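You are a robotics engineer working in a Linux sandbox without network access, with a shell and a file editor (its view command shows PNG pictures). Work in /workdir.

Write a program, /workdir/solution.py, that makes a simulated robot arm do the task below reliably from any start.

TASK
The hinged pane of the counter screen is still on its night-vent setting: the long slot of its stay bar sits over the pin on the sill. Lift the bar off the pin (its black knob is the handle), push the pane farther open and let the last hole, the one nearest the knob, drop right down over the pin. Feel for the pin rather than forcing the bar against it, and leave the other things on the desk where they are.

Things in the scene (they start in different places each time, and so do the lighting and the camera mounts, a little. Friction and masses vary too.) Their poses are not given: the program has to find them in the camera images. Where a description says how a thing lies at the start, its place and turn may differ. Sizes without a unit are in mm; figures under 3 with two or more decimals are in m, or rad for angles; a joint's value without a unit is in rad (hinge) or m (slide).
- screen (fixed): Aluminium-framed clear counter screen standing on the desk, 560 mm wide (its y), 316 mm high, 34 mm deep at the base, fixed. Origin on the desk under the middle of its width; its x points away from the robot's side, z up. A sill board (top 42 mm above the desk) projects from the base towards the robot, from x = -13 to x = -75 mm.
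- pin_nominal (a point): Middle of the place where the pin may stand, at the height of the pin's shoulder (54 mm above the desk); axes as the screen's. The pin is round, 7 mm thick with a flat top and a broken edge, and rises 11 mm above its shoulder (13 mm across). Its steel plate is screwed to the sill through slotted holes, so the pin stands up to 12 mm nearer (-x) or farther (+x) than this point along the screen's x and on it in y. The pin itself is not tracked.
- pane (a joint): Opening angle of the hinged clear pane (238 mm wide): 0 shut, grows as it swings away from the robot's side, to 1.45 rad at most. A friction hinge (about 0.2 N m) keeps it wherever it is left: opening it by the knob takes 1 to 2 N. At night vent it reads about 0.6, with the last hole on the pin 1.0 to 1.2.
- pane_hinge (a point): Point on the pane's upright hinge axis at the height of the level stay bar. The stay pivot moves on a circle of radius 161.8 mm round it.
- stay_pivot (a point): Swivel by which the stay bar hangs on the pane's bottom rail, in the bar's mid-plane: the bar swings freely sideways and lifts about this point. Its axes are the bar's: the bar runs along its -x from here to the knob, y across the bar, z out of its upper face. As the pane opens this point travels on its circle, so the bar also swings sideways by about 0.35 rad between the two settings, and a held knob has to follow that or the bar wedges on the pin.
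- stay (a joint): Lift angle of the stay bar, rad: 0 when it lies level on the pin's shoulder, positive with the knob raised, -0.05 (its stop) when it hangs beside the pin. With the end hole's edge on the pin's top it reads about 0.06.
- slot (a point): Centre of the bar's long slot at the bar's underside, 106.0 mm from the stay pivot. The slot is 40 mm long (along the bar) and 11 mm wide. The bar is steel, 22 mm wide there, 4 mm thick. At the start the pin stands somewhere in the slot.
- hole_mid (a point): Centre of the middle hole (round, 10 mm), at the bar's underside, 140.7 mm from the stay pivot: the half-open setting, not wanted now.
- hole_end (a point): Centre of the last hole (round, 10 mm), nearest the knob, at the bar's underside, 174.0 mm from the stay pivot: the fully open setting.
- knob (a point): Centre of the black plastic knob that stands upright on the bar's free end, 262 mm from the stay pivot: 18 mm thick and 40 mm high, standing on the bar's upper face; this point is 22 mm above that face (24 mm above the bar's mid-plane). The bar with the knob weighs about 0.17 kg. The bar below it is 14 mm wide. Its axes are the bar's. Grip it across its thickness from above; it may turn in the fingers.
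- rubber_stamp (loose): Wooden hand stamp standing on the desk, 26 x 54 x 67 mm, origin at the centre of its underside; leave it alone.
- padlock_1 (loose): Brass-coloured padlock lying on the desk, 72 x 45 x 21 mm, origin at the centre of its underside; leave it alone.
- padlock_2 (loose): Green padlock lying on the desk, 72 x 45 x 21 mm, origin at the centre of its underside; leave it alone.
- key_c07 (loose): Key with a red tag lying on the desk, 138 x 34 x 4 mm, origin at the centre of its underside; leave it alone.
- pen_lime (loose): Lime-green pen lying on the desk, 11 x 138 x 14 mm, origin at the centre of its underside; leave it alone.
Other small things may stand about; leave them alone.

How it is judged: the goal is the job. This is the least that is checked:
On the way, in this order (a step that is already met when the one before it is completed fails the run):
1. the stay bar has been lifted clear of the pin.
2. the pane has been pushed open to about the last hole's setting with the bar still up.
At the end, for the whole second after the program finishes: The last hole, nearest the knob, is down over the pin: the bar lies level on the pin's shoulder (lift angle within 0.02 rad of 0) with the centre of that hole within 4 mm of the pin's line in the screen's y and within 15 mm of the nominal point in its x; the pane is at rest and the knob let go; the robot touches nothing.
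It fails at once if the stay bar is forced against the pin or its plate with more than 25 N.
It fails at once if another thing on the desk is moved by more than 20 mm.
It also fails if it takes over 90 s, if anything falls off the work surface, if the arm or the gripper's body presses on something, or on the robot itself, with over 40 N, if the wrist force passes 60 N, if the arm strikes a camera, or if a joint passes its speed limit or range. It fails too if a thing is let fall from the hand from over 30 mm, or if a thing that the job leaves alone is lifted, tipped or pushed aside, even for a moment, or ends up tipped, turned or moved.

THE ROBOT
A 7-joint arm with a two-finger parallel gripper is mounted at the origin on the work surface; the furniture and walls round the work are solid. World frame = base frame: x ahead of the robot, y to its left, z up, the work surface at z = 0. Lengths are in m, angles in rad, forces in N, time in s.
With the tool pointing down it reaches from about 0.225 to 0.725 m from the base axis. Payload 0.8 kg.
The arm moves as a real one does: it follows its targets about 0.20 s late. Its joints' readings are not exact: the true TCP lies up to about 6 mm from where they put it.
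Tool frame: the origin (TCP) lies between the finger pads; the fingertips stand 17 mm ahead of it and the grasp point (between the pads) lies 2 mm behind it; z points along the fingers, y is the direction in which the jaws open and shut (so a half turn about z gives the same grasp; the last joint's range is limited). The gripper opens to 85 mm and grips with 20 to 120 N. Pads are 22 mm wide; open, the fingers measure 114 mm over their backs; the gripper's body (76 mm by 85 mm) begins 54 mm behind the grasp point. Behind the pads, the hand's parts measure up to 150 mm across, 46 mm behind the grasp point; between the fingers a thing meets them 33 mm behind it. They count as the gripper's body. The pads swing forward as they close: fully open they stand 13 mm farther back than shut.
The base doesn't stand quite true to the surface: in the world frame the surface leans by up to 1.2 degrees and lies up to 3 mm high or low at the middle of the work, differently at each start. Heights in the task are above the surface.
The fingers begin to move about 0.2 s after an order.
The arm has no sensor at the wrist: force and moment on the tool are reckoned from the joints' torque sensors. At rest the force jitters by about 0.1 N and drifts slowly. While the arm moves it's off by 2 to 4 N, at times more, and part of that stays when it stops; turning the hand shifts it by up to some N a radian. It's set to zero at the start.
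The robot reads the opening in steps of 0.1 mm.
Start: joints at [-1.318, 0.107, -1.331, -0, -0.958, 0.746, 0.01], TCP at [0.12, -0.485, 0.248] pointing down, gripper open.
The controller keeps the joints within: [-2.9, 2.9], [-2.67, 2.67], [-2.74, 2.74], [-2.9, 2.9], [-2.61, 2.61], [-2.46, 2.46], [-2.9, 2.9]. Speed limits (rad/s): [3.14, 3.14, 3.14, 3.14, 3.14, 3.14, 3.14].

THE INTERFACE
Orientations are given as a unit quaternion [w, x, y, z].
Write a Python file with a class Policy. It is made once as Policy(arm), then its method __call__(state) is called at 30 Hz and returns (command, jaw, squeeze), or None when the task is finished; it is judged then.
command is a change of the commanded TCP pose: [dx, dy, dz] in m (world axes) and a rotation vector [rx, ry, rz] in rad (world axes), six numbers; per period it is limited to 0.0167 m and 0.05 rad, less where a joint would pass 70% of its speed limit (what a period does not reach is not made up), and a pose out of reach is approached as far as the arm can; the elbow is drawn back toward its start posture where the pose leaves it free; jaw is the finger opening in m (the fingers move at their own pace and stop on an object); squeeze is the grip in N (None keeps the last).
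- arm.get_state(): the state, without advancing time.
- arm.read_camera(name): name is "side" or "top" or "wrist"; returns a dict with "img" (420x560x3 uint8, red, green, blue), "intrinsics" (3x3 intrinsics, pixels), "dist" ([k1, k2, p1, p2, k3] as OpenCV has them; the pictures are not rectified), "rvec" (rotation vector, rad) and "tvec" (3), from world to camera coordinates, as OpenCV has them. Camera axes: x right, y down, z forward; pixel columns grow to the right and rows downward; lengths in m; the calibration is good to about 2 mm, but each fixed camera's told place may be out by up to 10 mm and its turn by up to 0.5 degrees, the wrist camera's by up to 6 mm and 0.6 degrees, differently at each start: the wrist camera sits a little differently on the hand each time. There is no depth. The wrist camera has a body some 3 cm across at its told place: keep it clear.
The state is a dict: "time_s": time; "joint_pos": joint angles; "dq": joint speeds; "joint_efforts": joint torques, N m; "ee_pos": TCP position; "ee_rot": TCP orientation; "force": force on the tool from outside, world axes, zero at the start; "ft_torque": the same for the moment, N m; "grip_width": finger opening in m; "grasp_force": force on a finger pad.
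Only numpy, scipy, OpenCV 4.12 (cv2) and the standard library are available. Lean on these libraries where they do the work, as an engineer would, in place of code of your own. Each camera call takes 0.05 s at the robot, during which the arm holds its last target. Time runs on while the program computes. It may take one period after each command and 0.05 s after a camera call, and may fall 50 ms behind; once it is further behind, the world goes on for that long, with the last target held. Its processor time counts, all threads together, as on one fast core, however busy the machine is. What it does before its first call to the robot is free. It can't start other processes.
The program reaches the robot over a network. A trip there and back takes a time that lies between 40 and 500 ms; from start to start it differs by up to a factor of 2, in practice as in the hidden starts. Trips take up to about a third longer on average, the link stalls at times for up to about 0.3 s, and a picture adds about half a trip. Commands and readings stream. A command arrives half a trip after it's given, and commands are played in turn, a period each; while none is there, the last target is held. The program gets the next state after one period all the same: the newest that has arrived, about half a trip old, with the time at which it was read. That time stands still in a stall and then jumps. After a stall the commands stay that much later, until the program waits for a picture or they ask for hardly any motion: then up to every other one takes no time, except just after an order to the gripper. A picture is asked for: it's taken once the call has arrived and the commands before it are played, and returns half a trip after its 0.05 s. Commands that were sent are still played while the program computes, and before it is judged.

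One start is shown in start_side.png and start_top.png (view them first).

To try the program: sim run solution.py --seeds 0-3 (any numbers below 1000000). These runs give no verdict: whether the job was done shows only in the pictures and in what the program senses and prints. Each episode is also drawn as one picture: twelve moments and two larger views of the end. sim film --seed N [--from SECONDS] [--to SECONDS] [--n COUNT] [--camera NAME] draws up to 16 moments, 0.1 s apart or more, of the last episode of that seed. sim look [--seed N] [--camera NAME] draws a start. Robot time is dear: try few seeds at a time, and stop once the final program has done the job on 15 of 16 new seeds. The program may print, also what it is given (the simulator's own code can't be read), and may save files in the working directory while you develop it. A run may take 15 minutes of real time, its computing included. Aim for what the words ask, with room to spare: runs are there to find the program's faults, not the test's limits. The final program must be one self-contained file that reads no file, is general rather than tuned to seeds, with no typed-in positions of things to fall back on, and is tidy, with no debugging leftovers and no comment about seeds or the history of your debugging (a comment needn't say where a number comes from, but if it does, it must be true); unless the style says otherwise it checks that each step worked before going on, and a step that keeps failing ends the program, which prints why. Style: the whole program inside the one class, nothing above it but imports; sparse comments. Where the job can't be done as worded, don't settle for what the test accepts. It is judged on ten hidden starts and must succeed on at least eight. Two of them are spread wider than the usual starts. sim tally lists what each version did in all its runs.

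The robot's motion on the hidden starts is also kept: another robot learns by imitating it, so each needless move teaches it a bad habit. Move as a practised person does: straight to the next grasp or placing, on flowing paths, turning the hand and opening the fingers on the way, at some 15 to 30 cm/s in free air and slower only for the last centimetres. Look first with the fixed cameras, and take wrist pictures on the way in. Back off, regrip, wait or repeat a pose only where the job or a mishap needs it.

View /workdir/start_side.png

View /workdir/start_top.png

```bash
cd /workdir; ls -la; sim --help; sim run --help; sim look --help; sim film --help; nproc; python3 -c "import scipy,numpy,cv2;print(scipy.__version__,numpy.__version__,cv2.__version__)"
```

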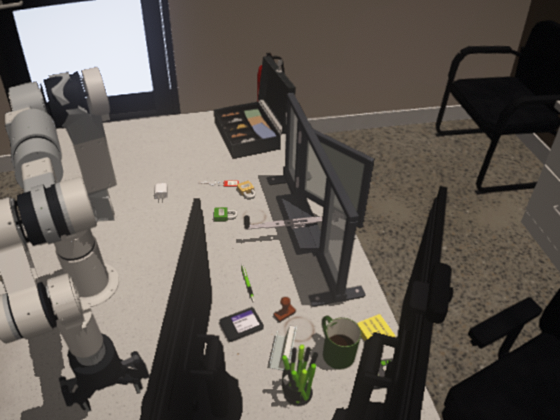

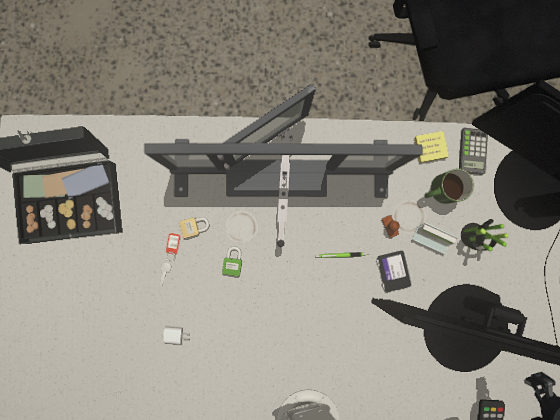

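```text
total 668
drwxr-xr-x  3 agent agent   4096 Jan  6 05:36 .
drwxr-xr-x 23 root  root    4096 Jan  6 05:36 ..
drwxr-xr-x  2 agent agent   4096 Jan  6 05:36 pics
-rw-r--r--  1 agent agent 324775 Jan  1  1970 start_side.png
-rw-r--r--  1 agent agent 340119 Jan  1  1970 start_top.png
usage: sim [-h] {run,look,film,tally} ...

positional arguments:
  {run,look,film,tally}

options:
  -h, --help            show this help message and exit
usage: sim run [-h] [--seeds SEEDS] [--film] program

positional arguments:
  program

options:
  -h, --help     show this help message and exit
  --seeds SEEDS
  --film
usage: sim look [-h] [--seed SEED] [--camera CAMERA]

options:
  -h, --help       show this help message and exit
  --seed SEED
  --camera CAMERA
usage: sim film [-h] [--seed SEED] [--from START] [--to STOP] [--n N]
                [--camera CAMERA]

options:
  -h, --help       show this help message and exit
  --seed SEED
  --from START
  --to STOP
  --n N
  --camera CAMERA
4
1.16.1 2.3.5 4.12.0
```

```bash
cd /workdir; ls pics; for s in 0 1 2 3; do sim look --seed $s; done; ls pics; sim tally
```

```bash
cd /workdir; python3 -c "
import cv2
a=cv2.imread('start_top.png');print(a.shape)
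cv2.imwrite('/tmp/a.png',cv2.resize(a[70:280,130:440],None,fx=4,fy=4,interpolation=cv2.INTER_CUBIC))
a=cv2.imread('start_side.png')
cv2.imwrite('/tmp/b.png',cv2.resize(a[80:320,180:400],None,fx=4,fy=4,interpolation=cv2.INTER_CUBIC))
"
```

View /tmp/a.png

View /tmp/b.png

```text
picture: /workdir/pics/look_1.png
picture: /workdir/pics/look_2.png
picture: /workdir/pics/look_3.png
picture: /workdir/pics/look_4.png
look_1.png
look_2.png
look_3.png
look_4.png
no runs yet
```

```text
(420, 560, 3)
```

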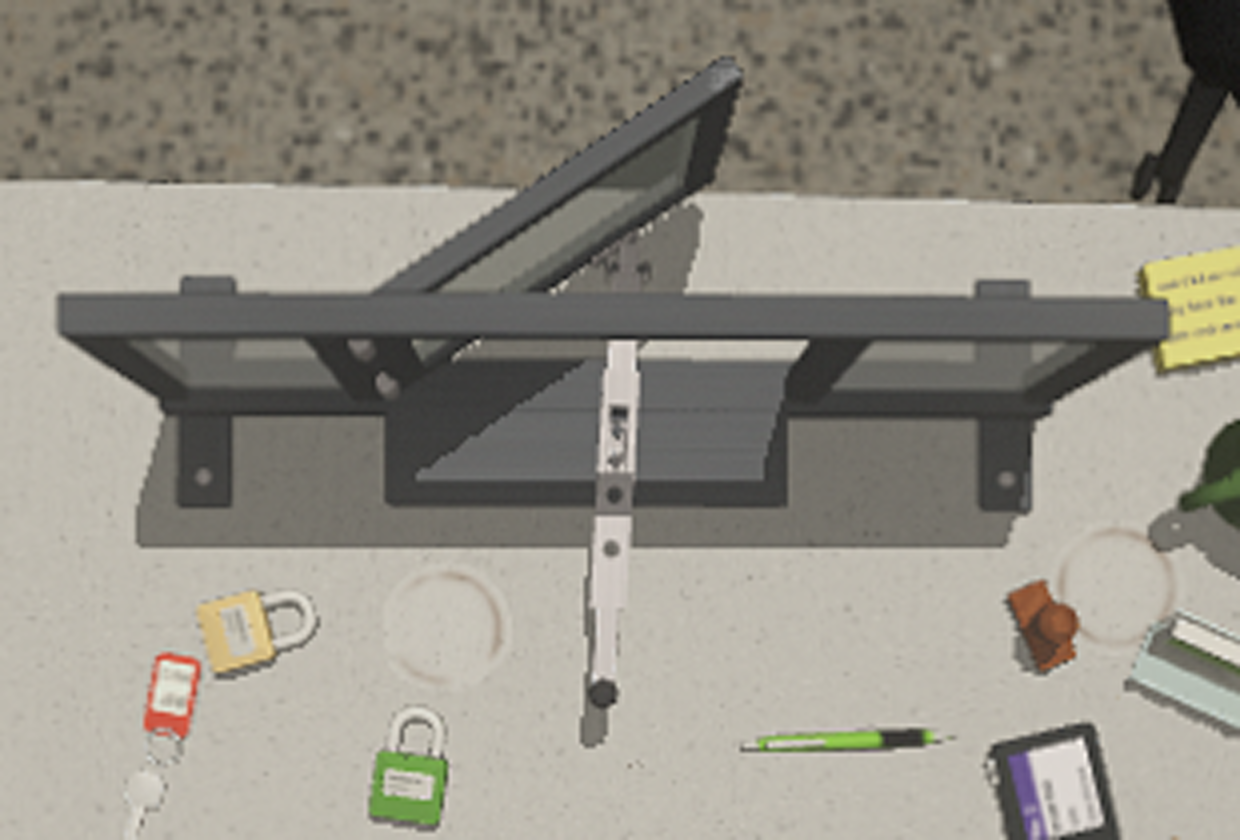

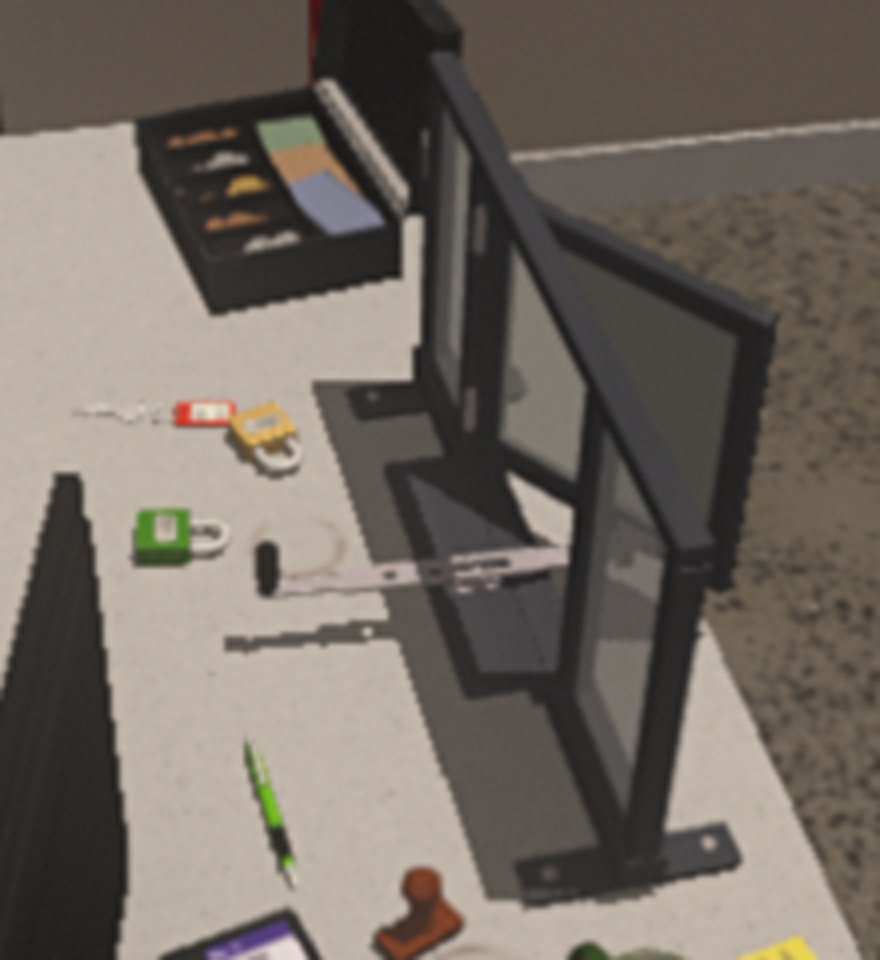

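View /workdir/pics/look_1.png

View /workdir/pics/look_2.png

View /workdir/pics/look_3.png

View /workdir/pics/look_4.png

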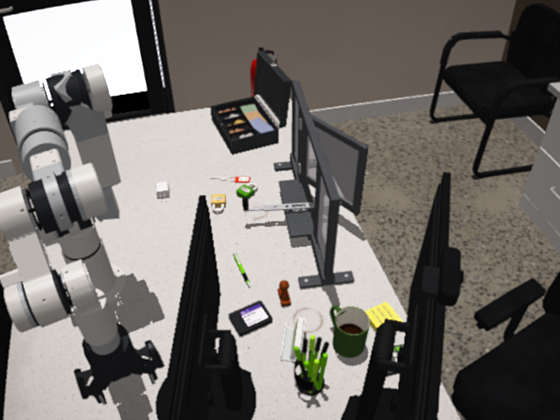

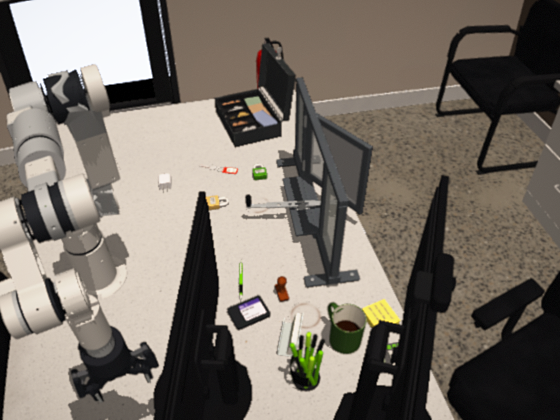

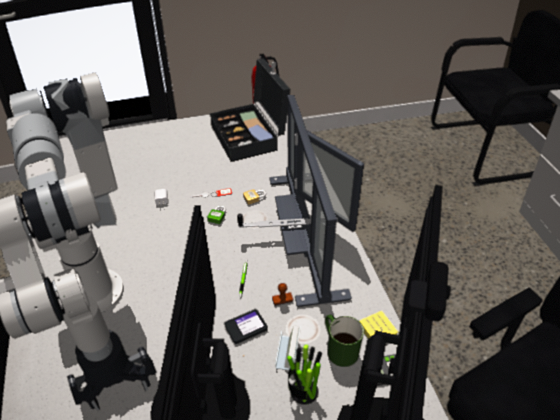

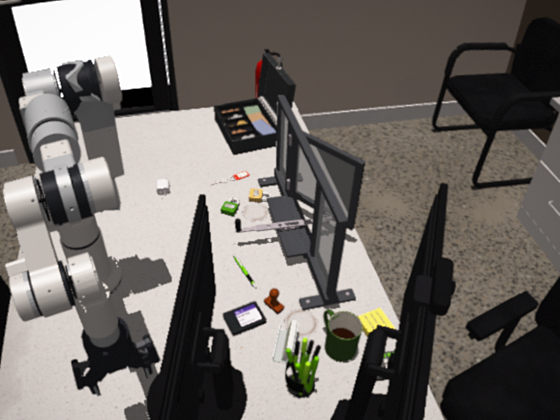

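```bash
cd /workdir; mkdir -p d; cat > probe0.py <<'E'
import numpy as np, pickle, time, glob
class Policy:
    def __init__(s, arm):
        s.arm=arm
    def __call__(s, st):
        out={'st':st}
        for n in ('top','side','wrist'):
            out[n]=s.arm.read_camera(n)
            print(n, s.arm.get_state()['time_s'])
        k=len(glob.glob('d/p0_*.pkl'))
        pickle.dump(out,open('d/p0_%d_%d.pkl'%(k,time.time()*1000%100000),'wb'))
        np.set_printoptions(precision=4,suppress=True)
        print(st)
        for n in ('top','side','wrist'):
            print(n,{k:v for k,v in out[n].items() if k!='img'})
        return None
E
sim run probe0.py --seeds 0-1; ls d
```

```text
seed 0: ran (2.71 s)
  peaks (forces smoothed over 0.04 s; joint_speed as a share of its limit): {'wrist_N': 0.13, 'joint_speed': 0.0}
  printed:
    top 0.325
    side 0.8083
    wrist 1.2667
    {'time_s': 0.0, 'joint_pos': array([-1.3179,  0.1068, -1.3425,  0.0013, -0.9611,  0.7462,  0.0101]), 'dq': array([ 0.0013, -0.0015, -0.0001,  0.0019,  0.002 ,  0.001 ,  0.0002]), 'joint_efforts': array([ -0.1403, -28.0392,  21.5721,  -0.7745,   1.7818,   0.0604,
             0.0438]), 'ee_pos': array([ 0.1194, -0.4802,  0.2424]), 'ee_rot': array([-0.0051,  0.7875, -0.6162, -0.0056]), 'force': array([0., 0., 0.]), 'ft_torque': array([-0.0038, -0.0025, -0.0057]), 'grasp_force': 0.0, 'grip_width': 0.08544}
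    top {'intrinsics': array([[548.9109,   0.    , 279.452 ],
           [  0.    , 548.9109, 207.6686],
           [  0.    ,   0.    ,   1.    ]]), 'dist': array([-0.1405,  0.    ,  0.    ,  0.    ,  0.    ]), 'rvec': array([ 2.1883, -2.1893,  0.0491]), 'tvec': array([0.1184, 0.5541, 1.3642])}
    side {'intrinsics': array([[506.2784,   0.    , 276.3762],
           [  0.    , 506.2784, 208.5256],
           [  0.    ,   0.    ,   1.    ]]), 'dist': array([-0.164,  0.   ,  0.   ,  0.   ,  0.   ]), 'rvec': array([ 2.2827, -0.3001,  0.1003]), 'tvec': array([-0.4852,  0.2139,  1.3538])}
    wrist {'intrinsics': array([[419.0846,   0.    , 276.557 ],
           [  0.    , 419.0846, 211.7954],
           [  0.    ,   0.    ,   1.    ]]), 'dist': array([-0.0874,  0.    ,  0.    ,  0.    ,  0.    ]), 'rvec': array([-0.3714,  3.0387,  0.5078]), 'tvec': array([0.0037, 0.4261, 0.5348])}
seed 1: ran (2.89 s)
  peaks (forces smoothed over 0.04 s; joint_speed as a share of its limit): {'wrist_N': 0.08, 'joint_speed': 0.0}
  printed:
    top 0.375
    side 0.9
    wrist 1.425
    {'time_s': 0.0, 'joint_pos': array([-1.3181,  0.1068, -1.3426,  0.0012, -0.9611,  0.7462,  0.0101]), 'dq': array([ 0.0004, -0.001 ,  0.0028,  0.0023,  0.0017, -0.0003,  0.0004]), 'joint_efforts': array([  0.6801, -28.2272,  21.5739,  -0.6728,   1.7909,   0.1043,
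             0.043 ]), 'ee_pos': array([ 0.1193, -0.4803,  0.2424]), 'ee_rot': array([-0.005 ,  0.7875, -0.6163, -0.0056]), 'force': array([0., 0., 0.]), 'ft_torque': array([ 0.0056, -0.0129,  0.0038]), 'grasp_force': 0.0, 'grip_width': 0.08544}
    top {'intrinsics': array([[548.9109,   0.    , 279.452 ],
           [  0.    , 548.9109, 207.6686],
           [  0.    ,   0.    ,   1.    ]]), 'dist': array([-0.1405,  0.    ,  0.    ,  0.    ,  0.    ]), 'rvec': array([ 2.1954, -2.2377,  0.0214]), 'tvec': array([0.1152, 0.5135, 1.3772])}
    side {'intrinsics': array([[506.2784,   0.    , 276.3762],
           [  0.    , 506.2784, 208.5256],
           [  0.    ,   0.    ,   1.    ]]), 'dist': array([-0.164,  0.   ,  0.   ,  0.   ,  0.   ]), 'rvec': array([ 2.3301, -0.2853,  0.0846]), 'tvec': array([-0.4983,  0.1907,  1.3773])}
    wrist {'intrinsics': array([[419.0846,   0.    , 276.557 ],
           [  0.    , 419.0846, 211.7954],
           [  0.    ,   0.    ,   1.    ]]), 'dist': array([-0.0874,  0.    ,  0.    ,  0.    ,  0.    ]), 'rvec': array([-0.371 ,  3.0388,  0.5075]), 'tvec': array([0.0036, 0.4262, 0.5348])}
2 run
p0_0_72864.pkl
p0_1_73118.pkl
```

```bash
cd /workdir; cat > u.py <<'E'
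import numpy as np, cv2, pickle, glob
from scipy.spatial.transform import Rotation as Rot
np.set_printoptions(precision=4,suppress=True,linewidth=160)
def RC(c):
    R=cv2.Rodrigues(np.array(c['rvec'],float))[0]; return R, -R.T@np.ravel(c['tvec'])
def proj(c,P):
    return cv2.projectPoints(np.array(P,float).reshape(-1,3),c['rvec'],c['tvec'],c['intrinsics'],c['dist'])[0].reshape(-1,2)
def ray(c,uv):
    R,C=RC(c); n=cv2.undistortPoints(np.array(uv,float).reshape(-1,1,2),c['intrinsics'],c['dist']).reshape(-1,2)
    d=np.c_[n,np.ones(len(n))]@R; return C,d
def onz(c,uv,z):
    C,d=ray(c,uv); return C+d*((z-C[2])/d[:,2])[:,None]
def save(p,img,s=1): cv2.imwrite(p,cv2.resize(img[...,::-1],None,fx=s,fy=s,interpolation=cv2.INTER_CUBIC))
def ortho(c,x0,x1,y0,y1,z,res):
    xs=np.arange(x1,x0,-res); ys=np.arange(y1,y0,-res)
    X,Y=np.meshgrid(xs,ys,indexing='ij'); uv=proj(c,np.c_[X.ravel(),Y.ravel(),np.full(X.size,z)]).reshape(X.shape+(2,)).astype('f4')
    return cv2.remap(c['img'],uv[...,0],uv[...,1],cv2.INTER_CUBIC)
E
python3 -c "
from u import *
for f in sorted(glob.glob('d/p0*')):
    d=pickle.load(open(f,'rb'))
    for n in ('top','side','wrist'): print(n,RC(d[n])[1])
    q=d['st']['ee_rot'];Rt=Rot.from_quat(q,scalar_first=True).as_matrix();print(Rt)
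    R,C=RC(d['wrist']);print('cam in tool',Rt.T@(C-d['st']['ee_pos']));print(Rt.T@R.T)
save('/tmp/a.png',np.vstack([np.hstack([d['top']['img'],d['wrist']['img']])]),1.7)
save('/tmp/b.png',d['side']['img'],2.5)
"
```

View /tmp/a.png

View /tmp/b.png

```text
top [0.4786 0.1045 1.3936]
side [ 0.2807 -0.9661  1.0496]
wrist [ 0.1418 -0.5591  0.3673]
[[ 0.2405 -0.9707 -0.0025]
 [-0.9705 -0.2405  0.0149]
 [-0.0151 -0.0011 -0.9999]]
cam in tool [ 0.08   -0.0029 -0.1261]
[[ 0.0001 -0.9505 -0.3107]
 [ 1.      0.0002 -0.0004]
 [ 0.0004 -0.3106  0.9505]]
top [0.4958 0.1123 1.3839]
side [ 0.316  -0.9486  1.0872]
wrist [ 0.1416 -0.5591  0.3673]
[[ 0.2403 -0.9707 -0.0026]
 [-0.9706 -0.2403  0.0149]
 [-0.015  -0.0011 -0.9999]]
cam in tool [ 0.08   -0.0029 -0.1261]
[[-0.     -0.9506 -0.3105]
 [ 1.      0.0001 -0.0004]
 [ 0.0004 -0.3105  0.9506]]
```

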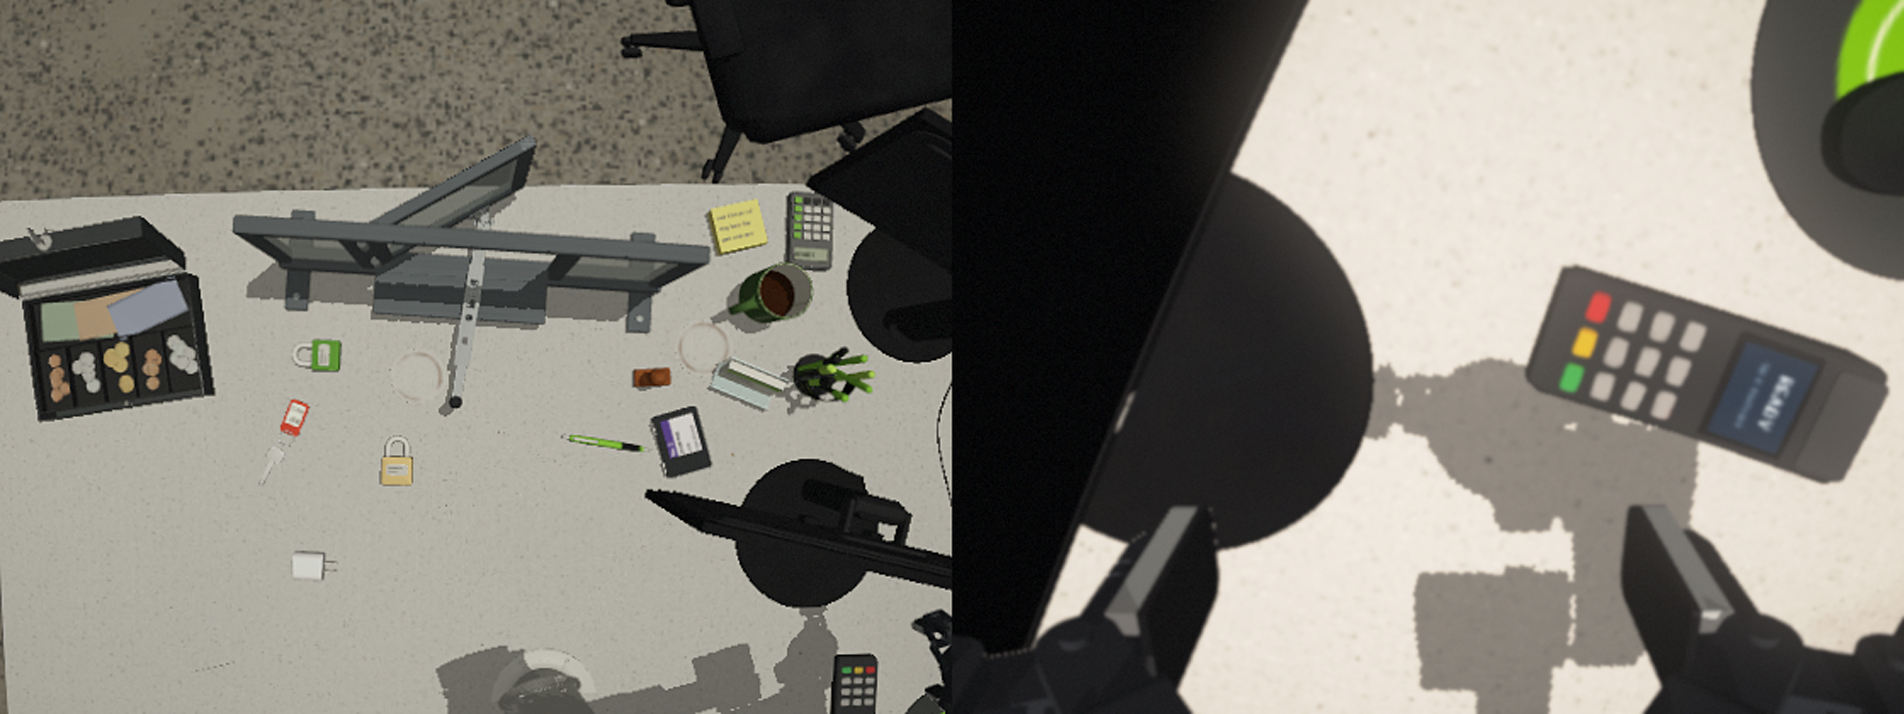

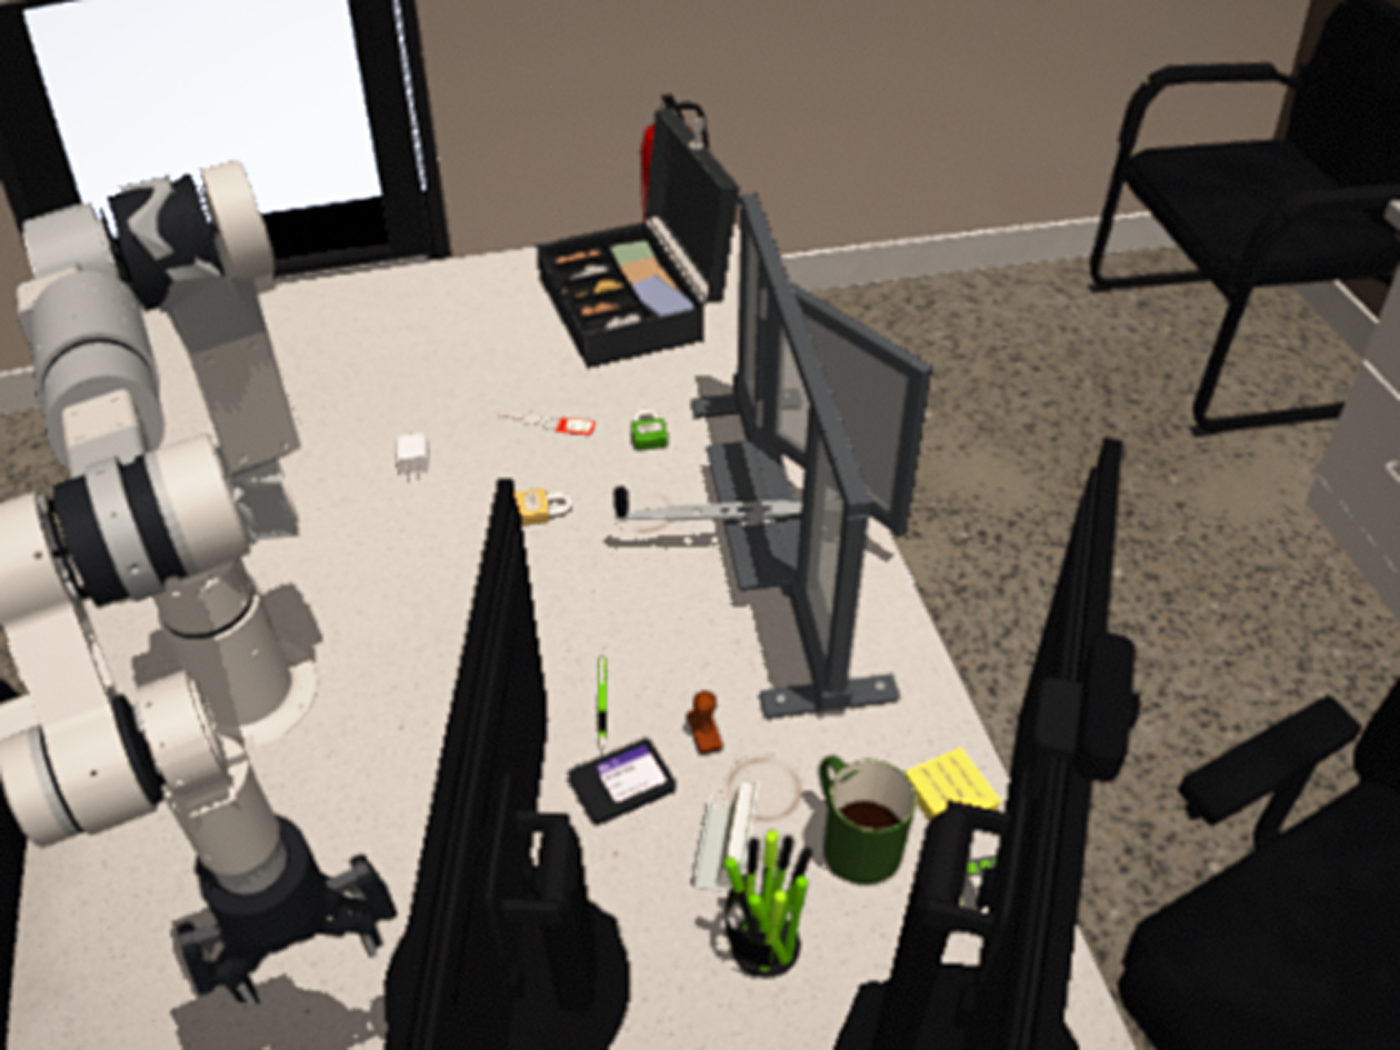

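```bash
cd /workdir; cat >> u.py <<'E'
def tri(cs,uvs):
    A=np.zeros((3,3));b=np.zeros(3);L=[]
    for c,uv in zip(cs,uvs):
        C,d=ray(c,uv);d=d[0]/np.linalg.norm(d[0]);M=np.eye(3)-np.outer(d,d);A+=M;b+=M@C;L.append((M,C))
    p=np.linalg.solve(A,b);return p,np.array([np.linalg.norm(M@(p-C)) for M,C in L])
E
python3 -c "
from u import *
d=pickle.load(open(sorted(glob.glob('d/p0*'))[1],'rb'))
T,S=d['top'],d['side']
f=lambda a,b:print(tri([T,S],[(np.array(a)+.5)/1.7-.5,(np.array(b)+.5)/2.5-.5]))
print('monitor top corner');f((715,520),(505,482))
print('mon other');f((648,494),(505,482))
print('knob');f((455,402),(621,495))
print('screen top L');f((234,223),(749,198))
print('screen top R');f((709,256),(858,507))
print('pane top');f((530,142),(925,368))
print(onz(T,[[648/1.7,494/1.7]],0.1),onz(T,[[648/1.7,494/1.7]],0.45),onz(T,[[715/1.7,520/1.7]],0.45))
for z in (.3,.35,.4,.45,.5): print(z,onz(S,[[505/2.5,482/2.5]],z))
print(onz(T,[[808/1.7,533/1.7]],0.01))
im=T['img'][260:420,340:560];im=(255*(im/255.)**.4).astype('u1');save('/tmp/a.png',im,5)
save('/tmp/b.png',ortho(T,0.3,0.8,-0.25,0.45,0.056,0.0005))
"
```

View /tmp/a.png

View /tmp/b.png

```text
monitor top corner
(array([ 0.3243, -0.1514,  0.3763]), array([0.0012, 0.0012]))
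mon other
(array([ 0.3358, -0.0877,  0.317 ]), array([0.0097, 0.0097]))
knob
(array([0.4535, 0.1346, 0.0699]), array([0.0068, 0.0068]))
screen top L
(array([0.6787, 0.3901, 0.2874]), array([0.0065, 0.0065]))
screen top R
(array([ 0.6275, -0.1739,  0.2922]), array([0.006, 0.006]))
pane top
(array([0.7737, 0.0339, 0.2669]), array([0.0072, 0.0072]))
[[ 0.3144 -0.13    0.1   ]] [[ 0.3638 -0.0639  0.45  ]] [[ 0.3353 -0.1324  0.45  ]]
0.3 [[ 0.327  -0.0675  0.3   ]]
0.35 [[ 0.3263 -0.1235  0.35  ]]
0.4 [[ 0.3256 -0.1794  0.4   ]]
0.45 [[ 0.3249 -0.2354  0.45  ]]
0.5 [[ 0.3242 -0.2914  0.5   ]]
[[ 0.2347 -0.3912  0.01  ]]
```

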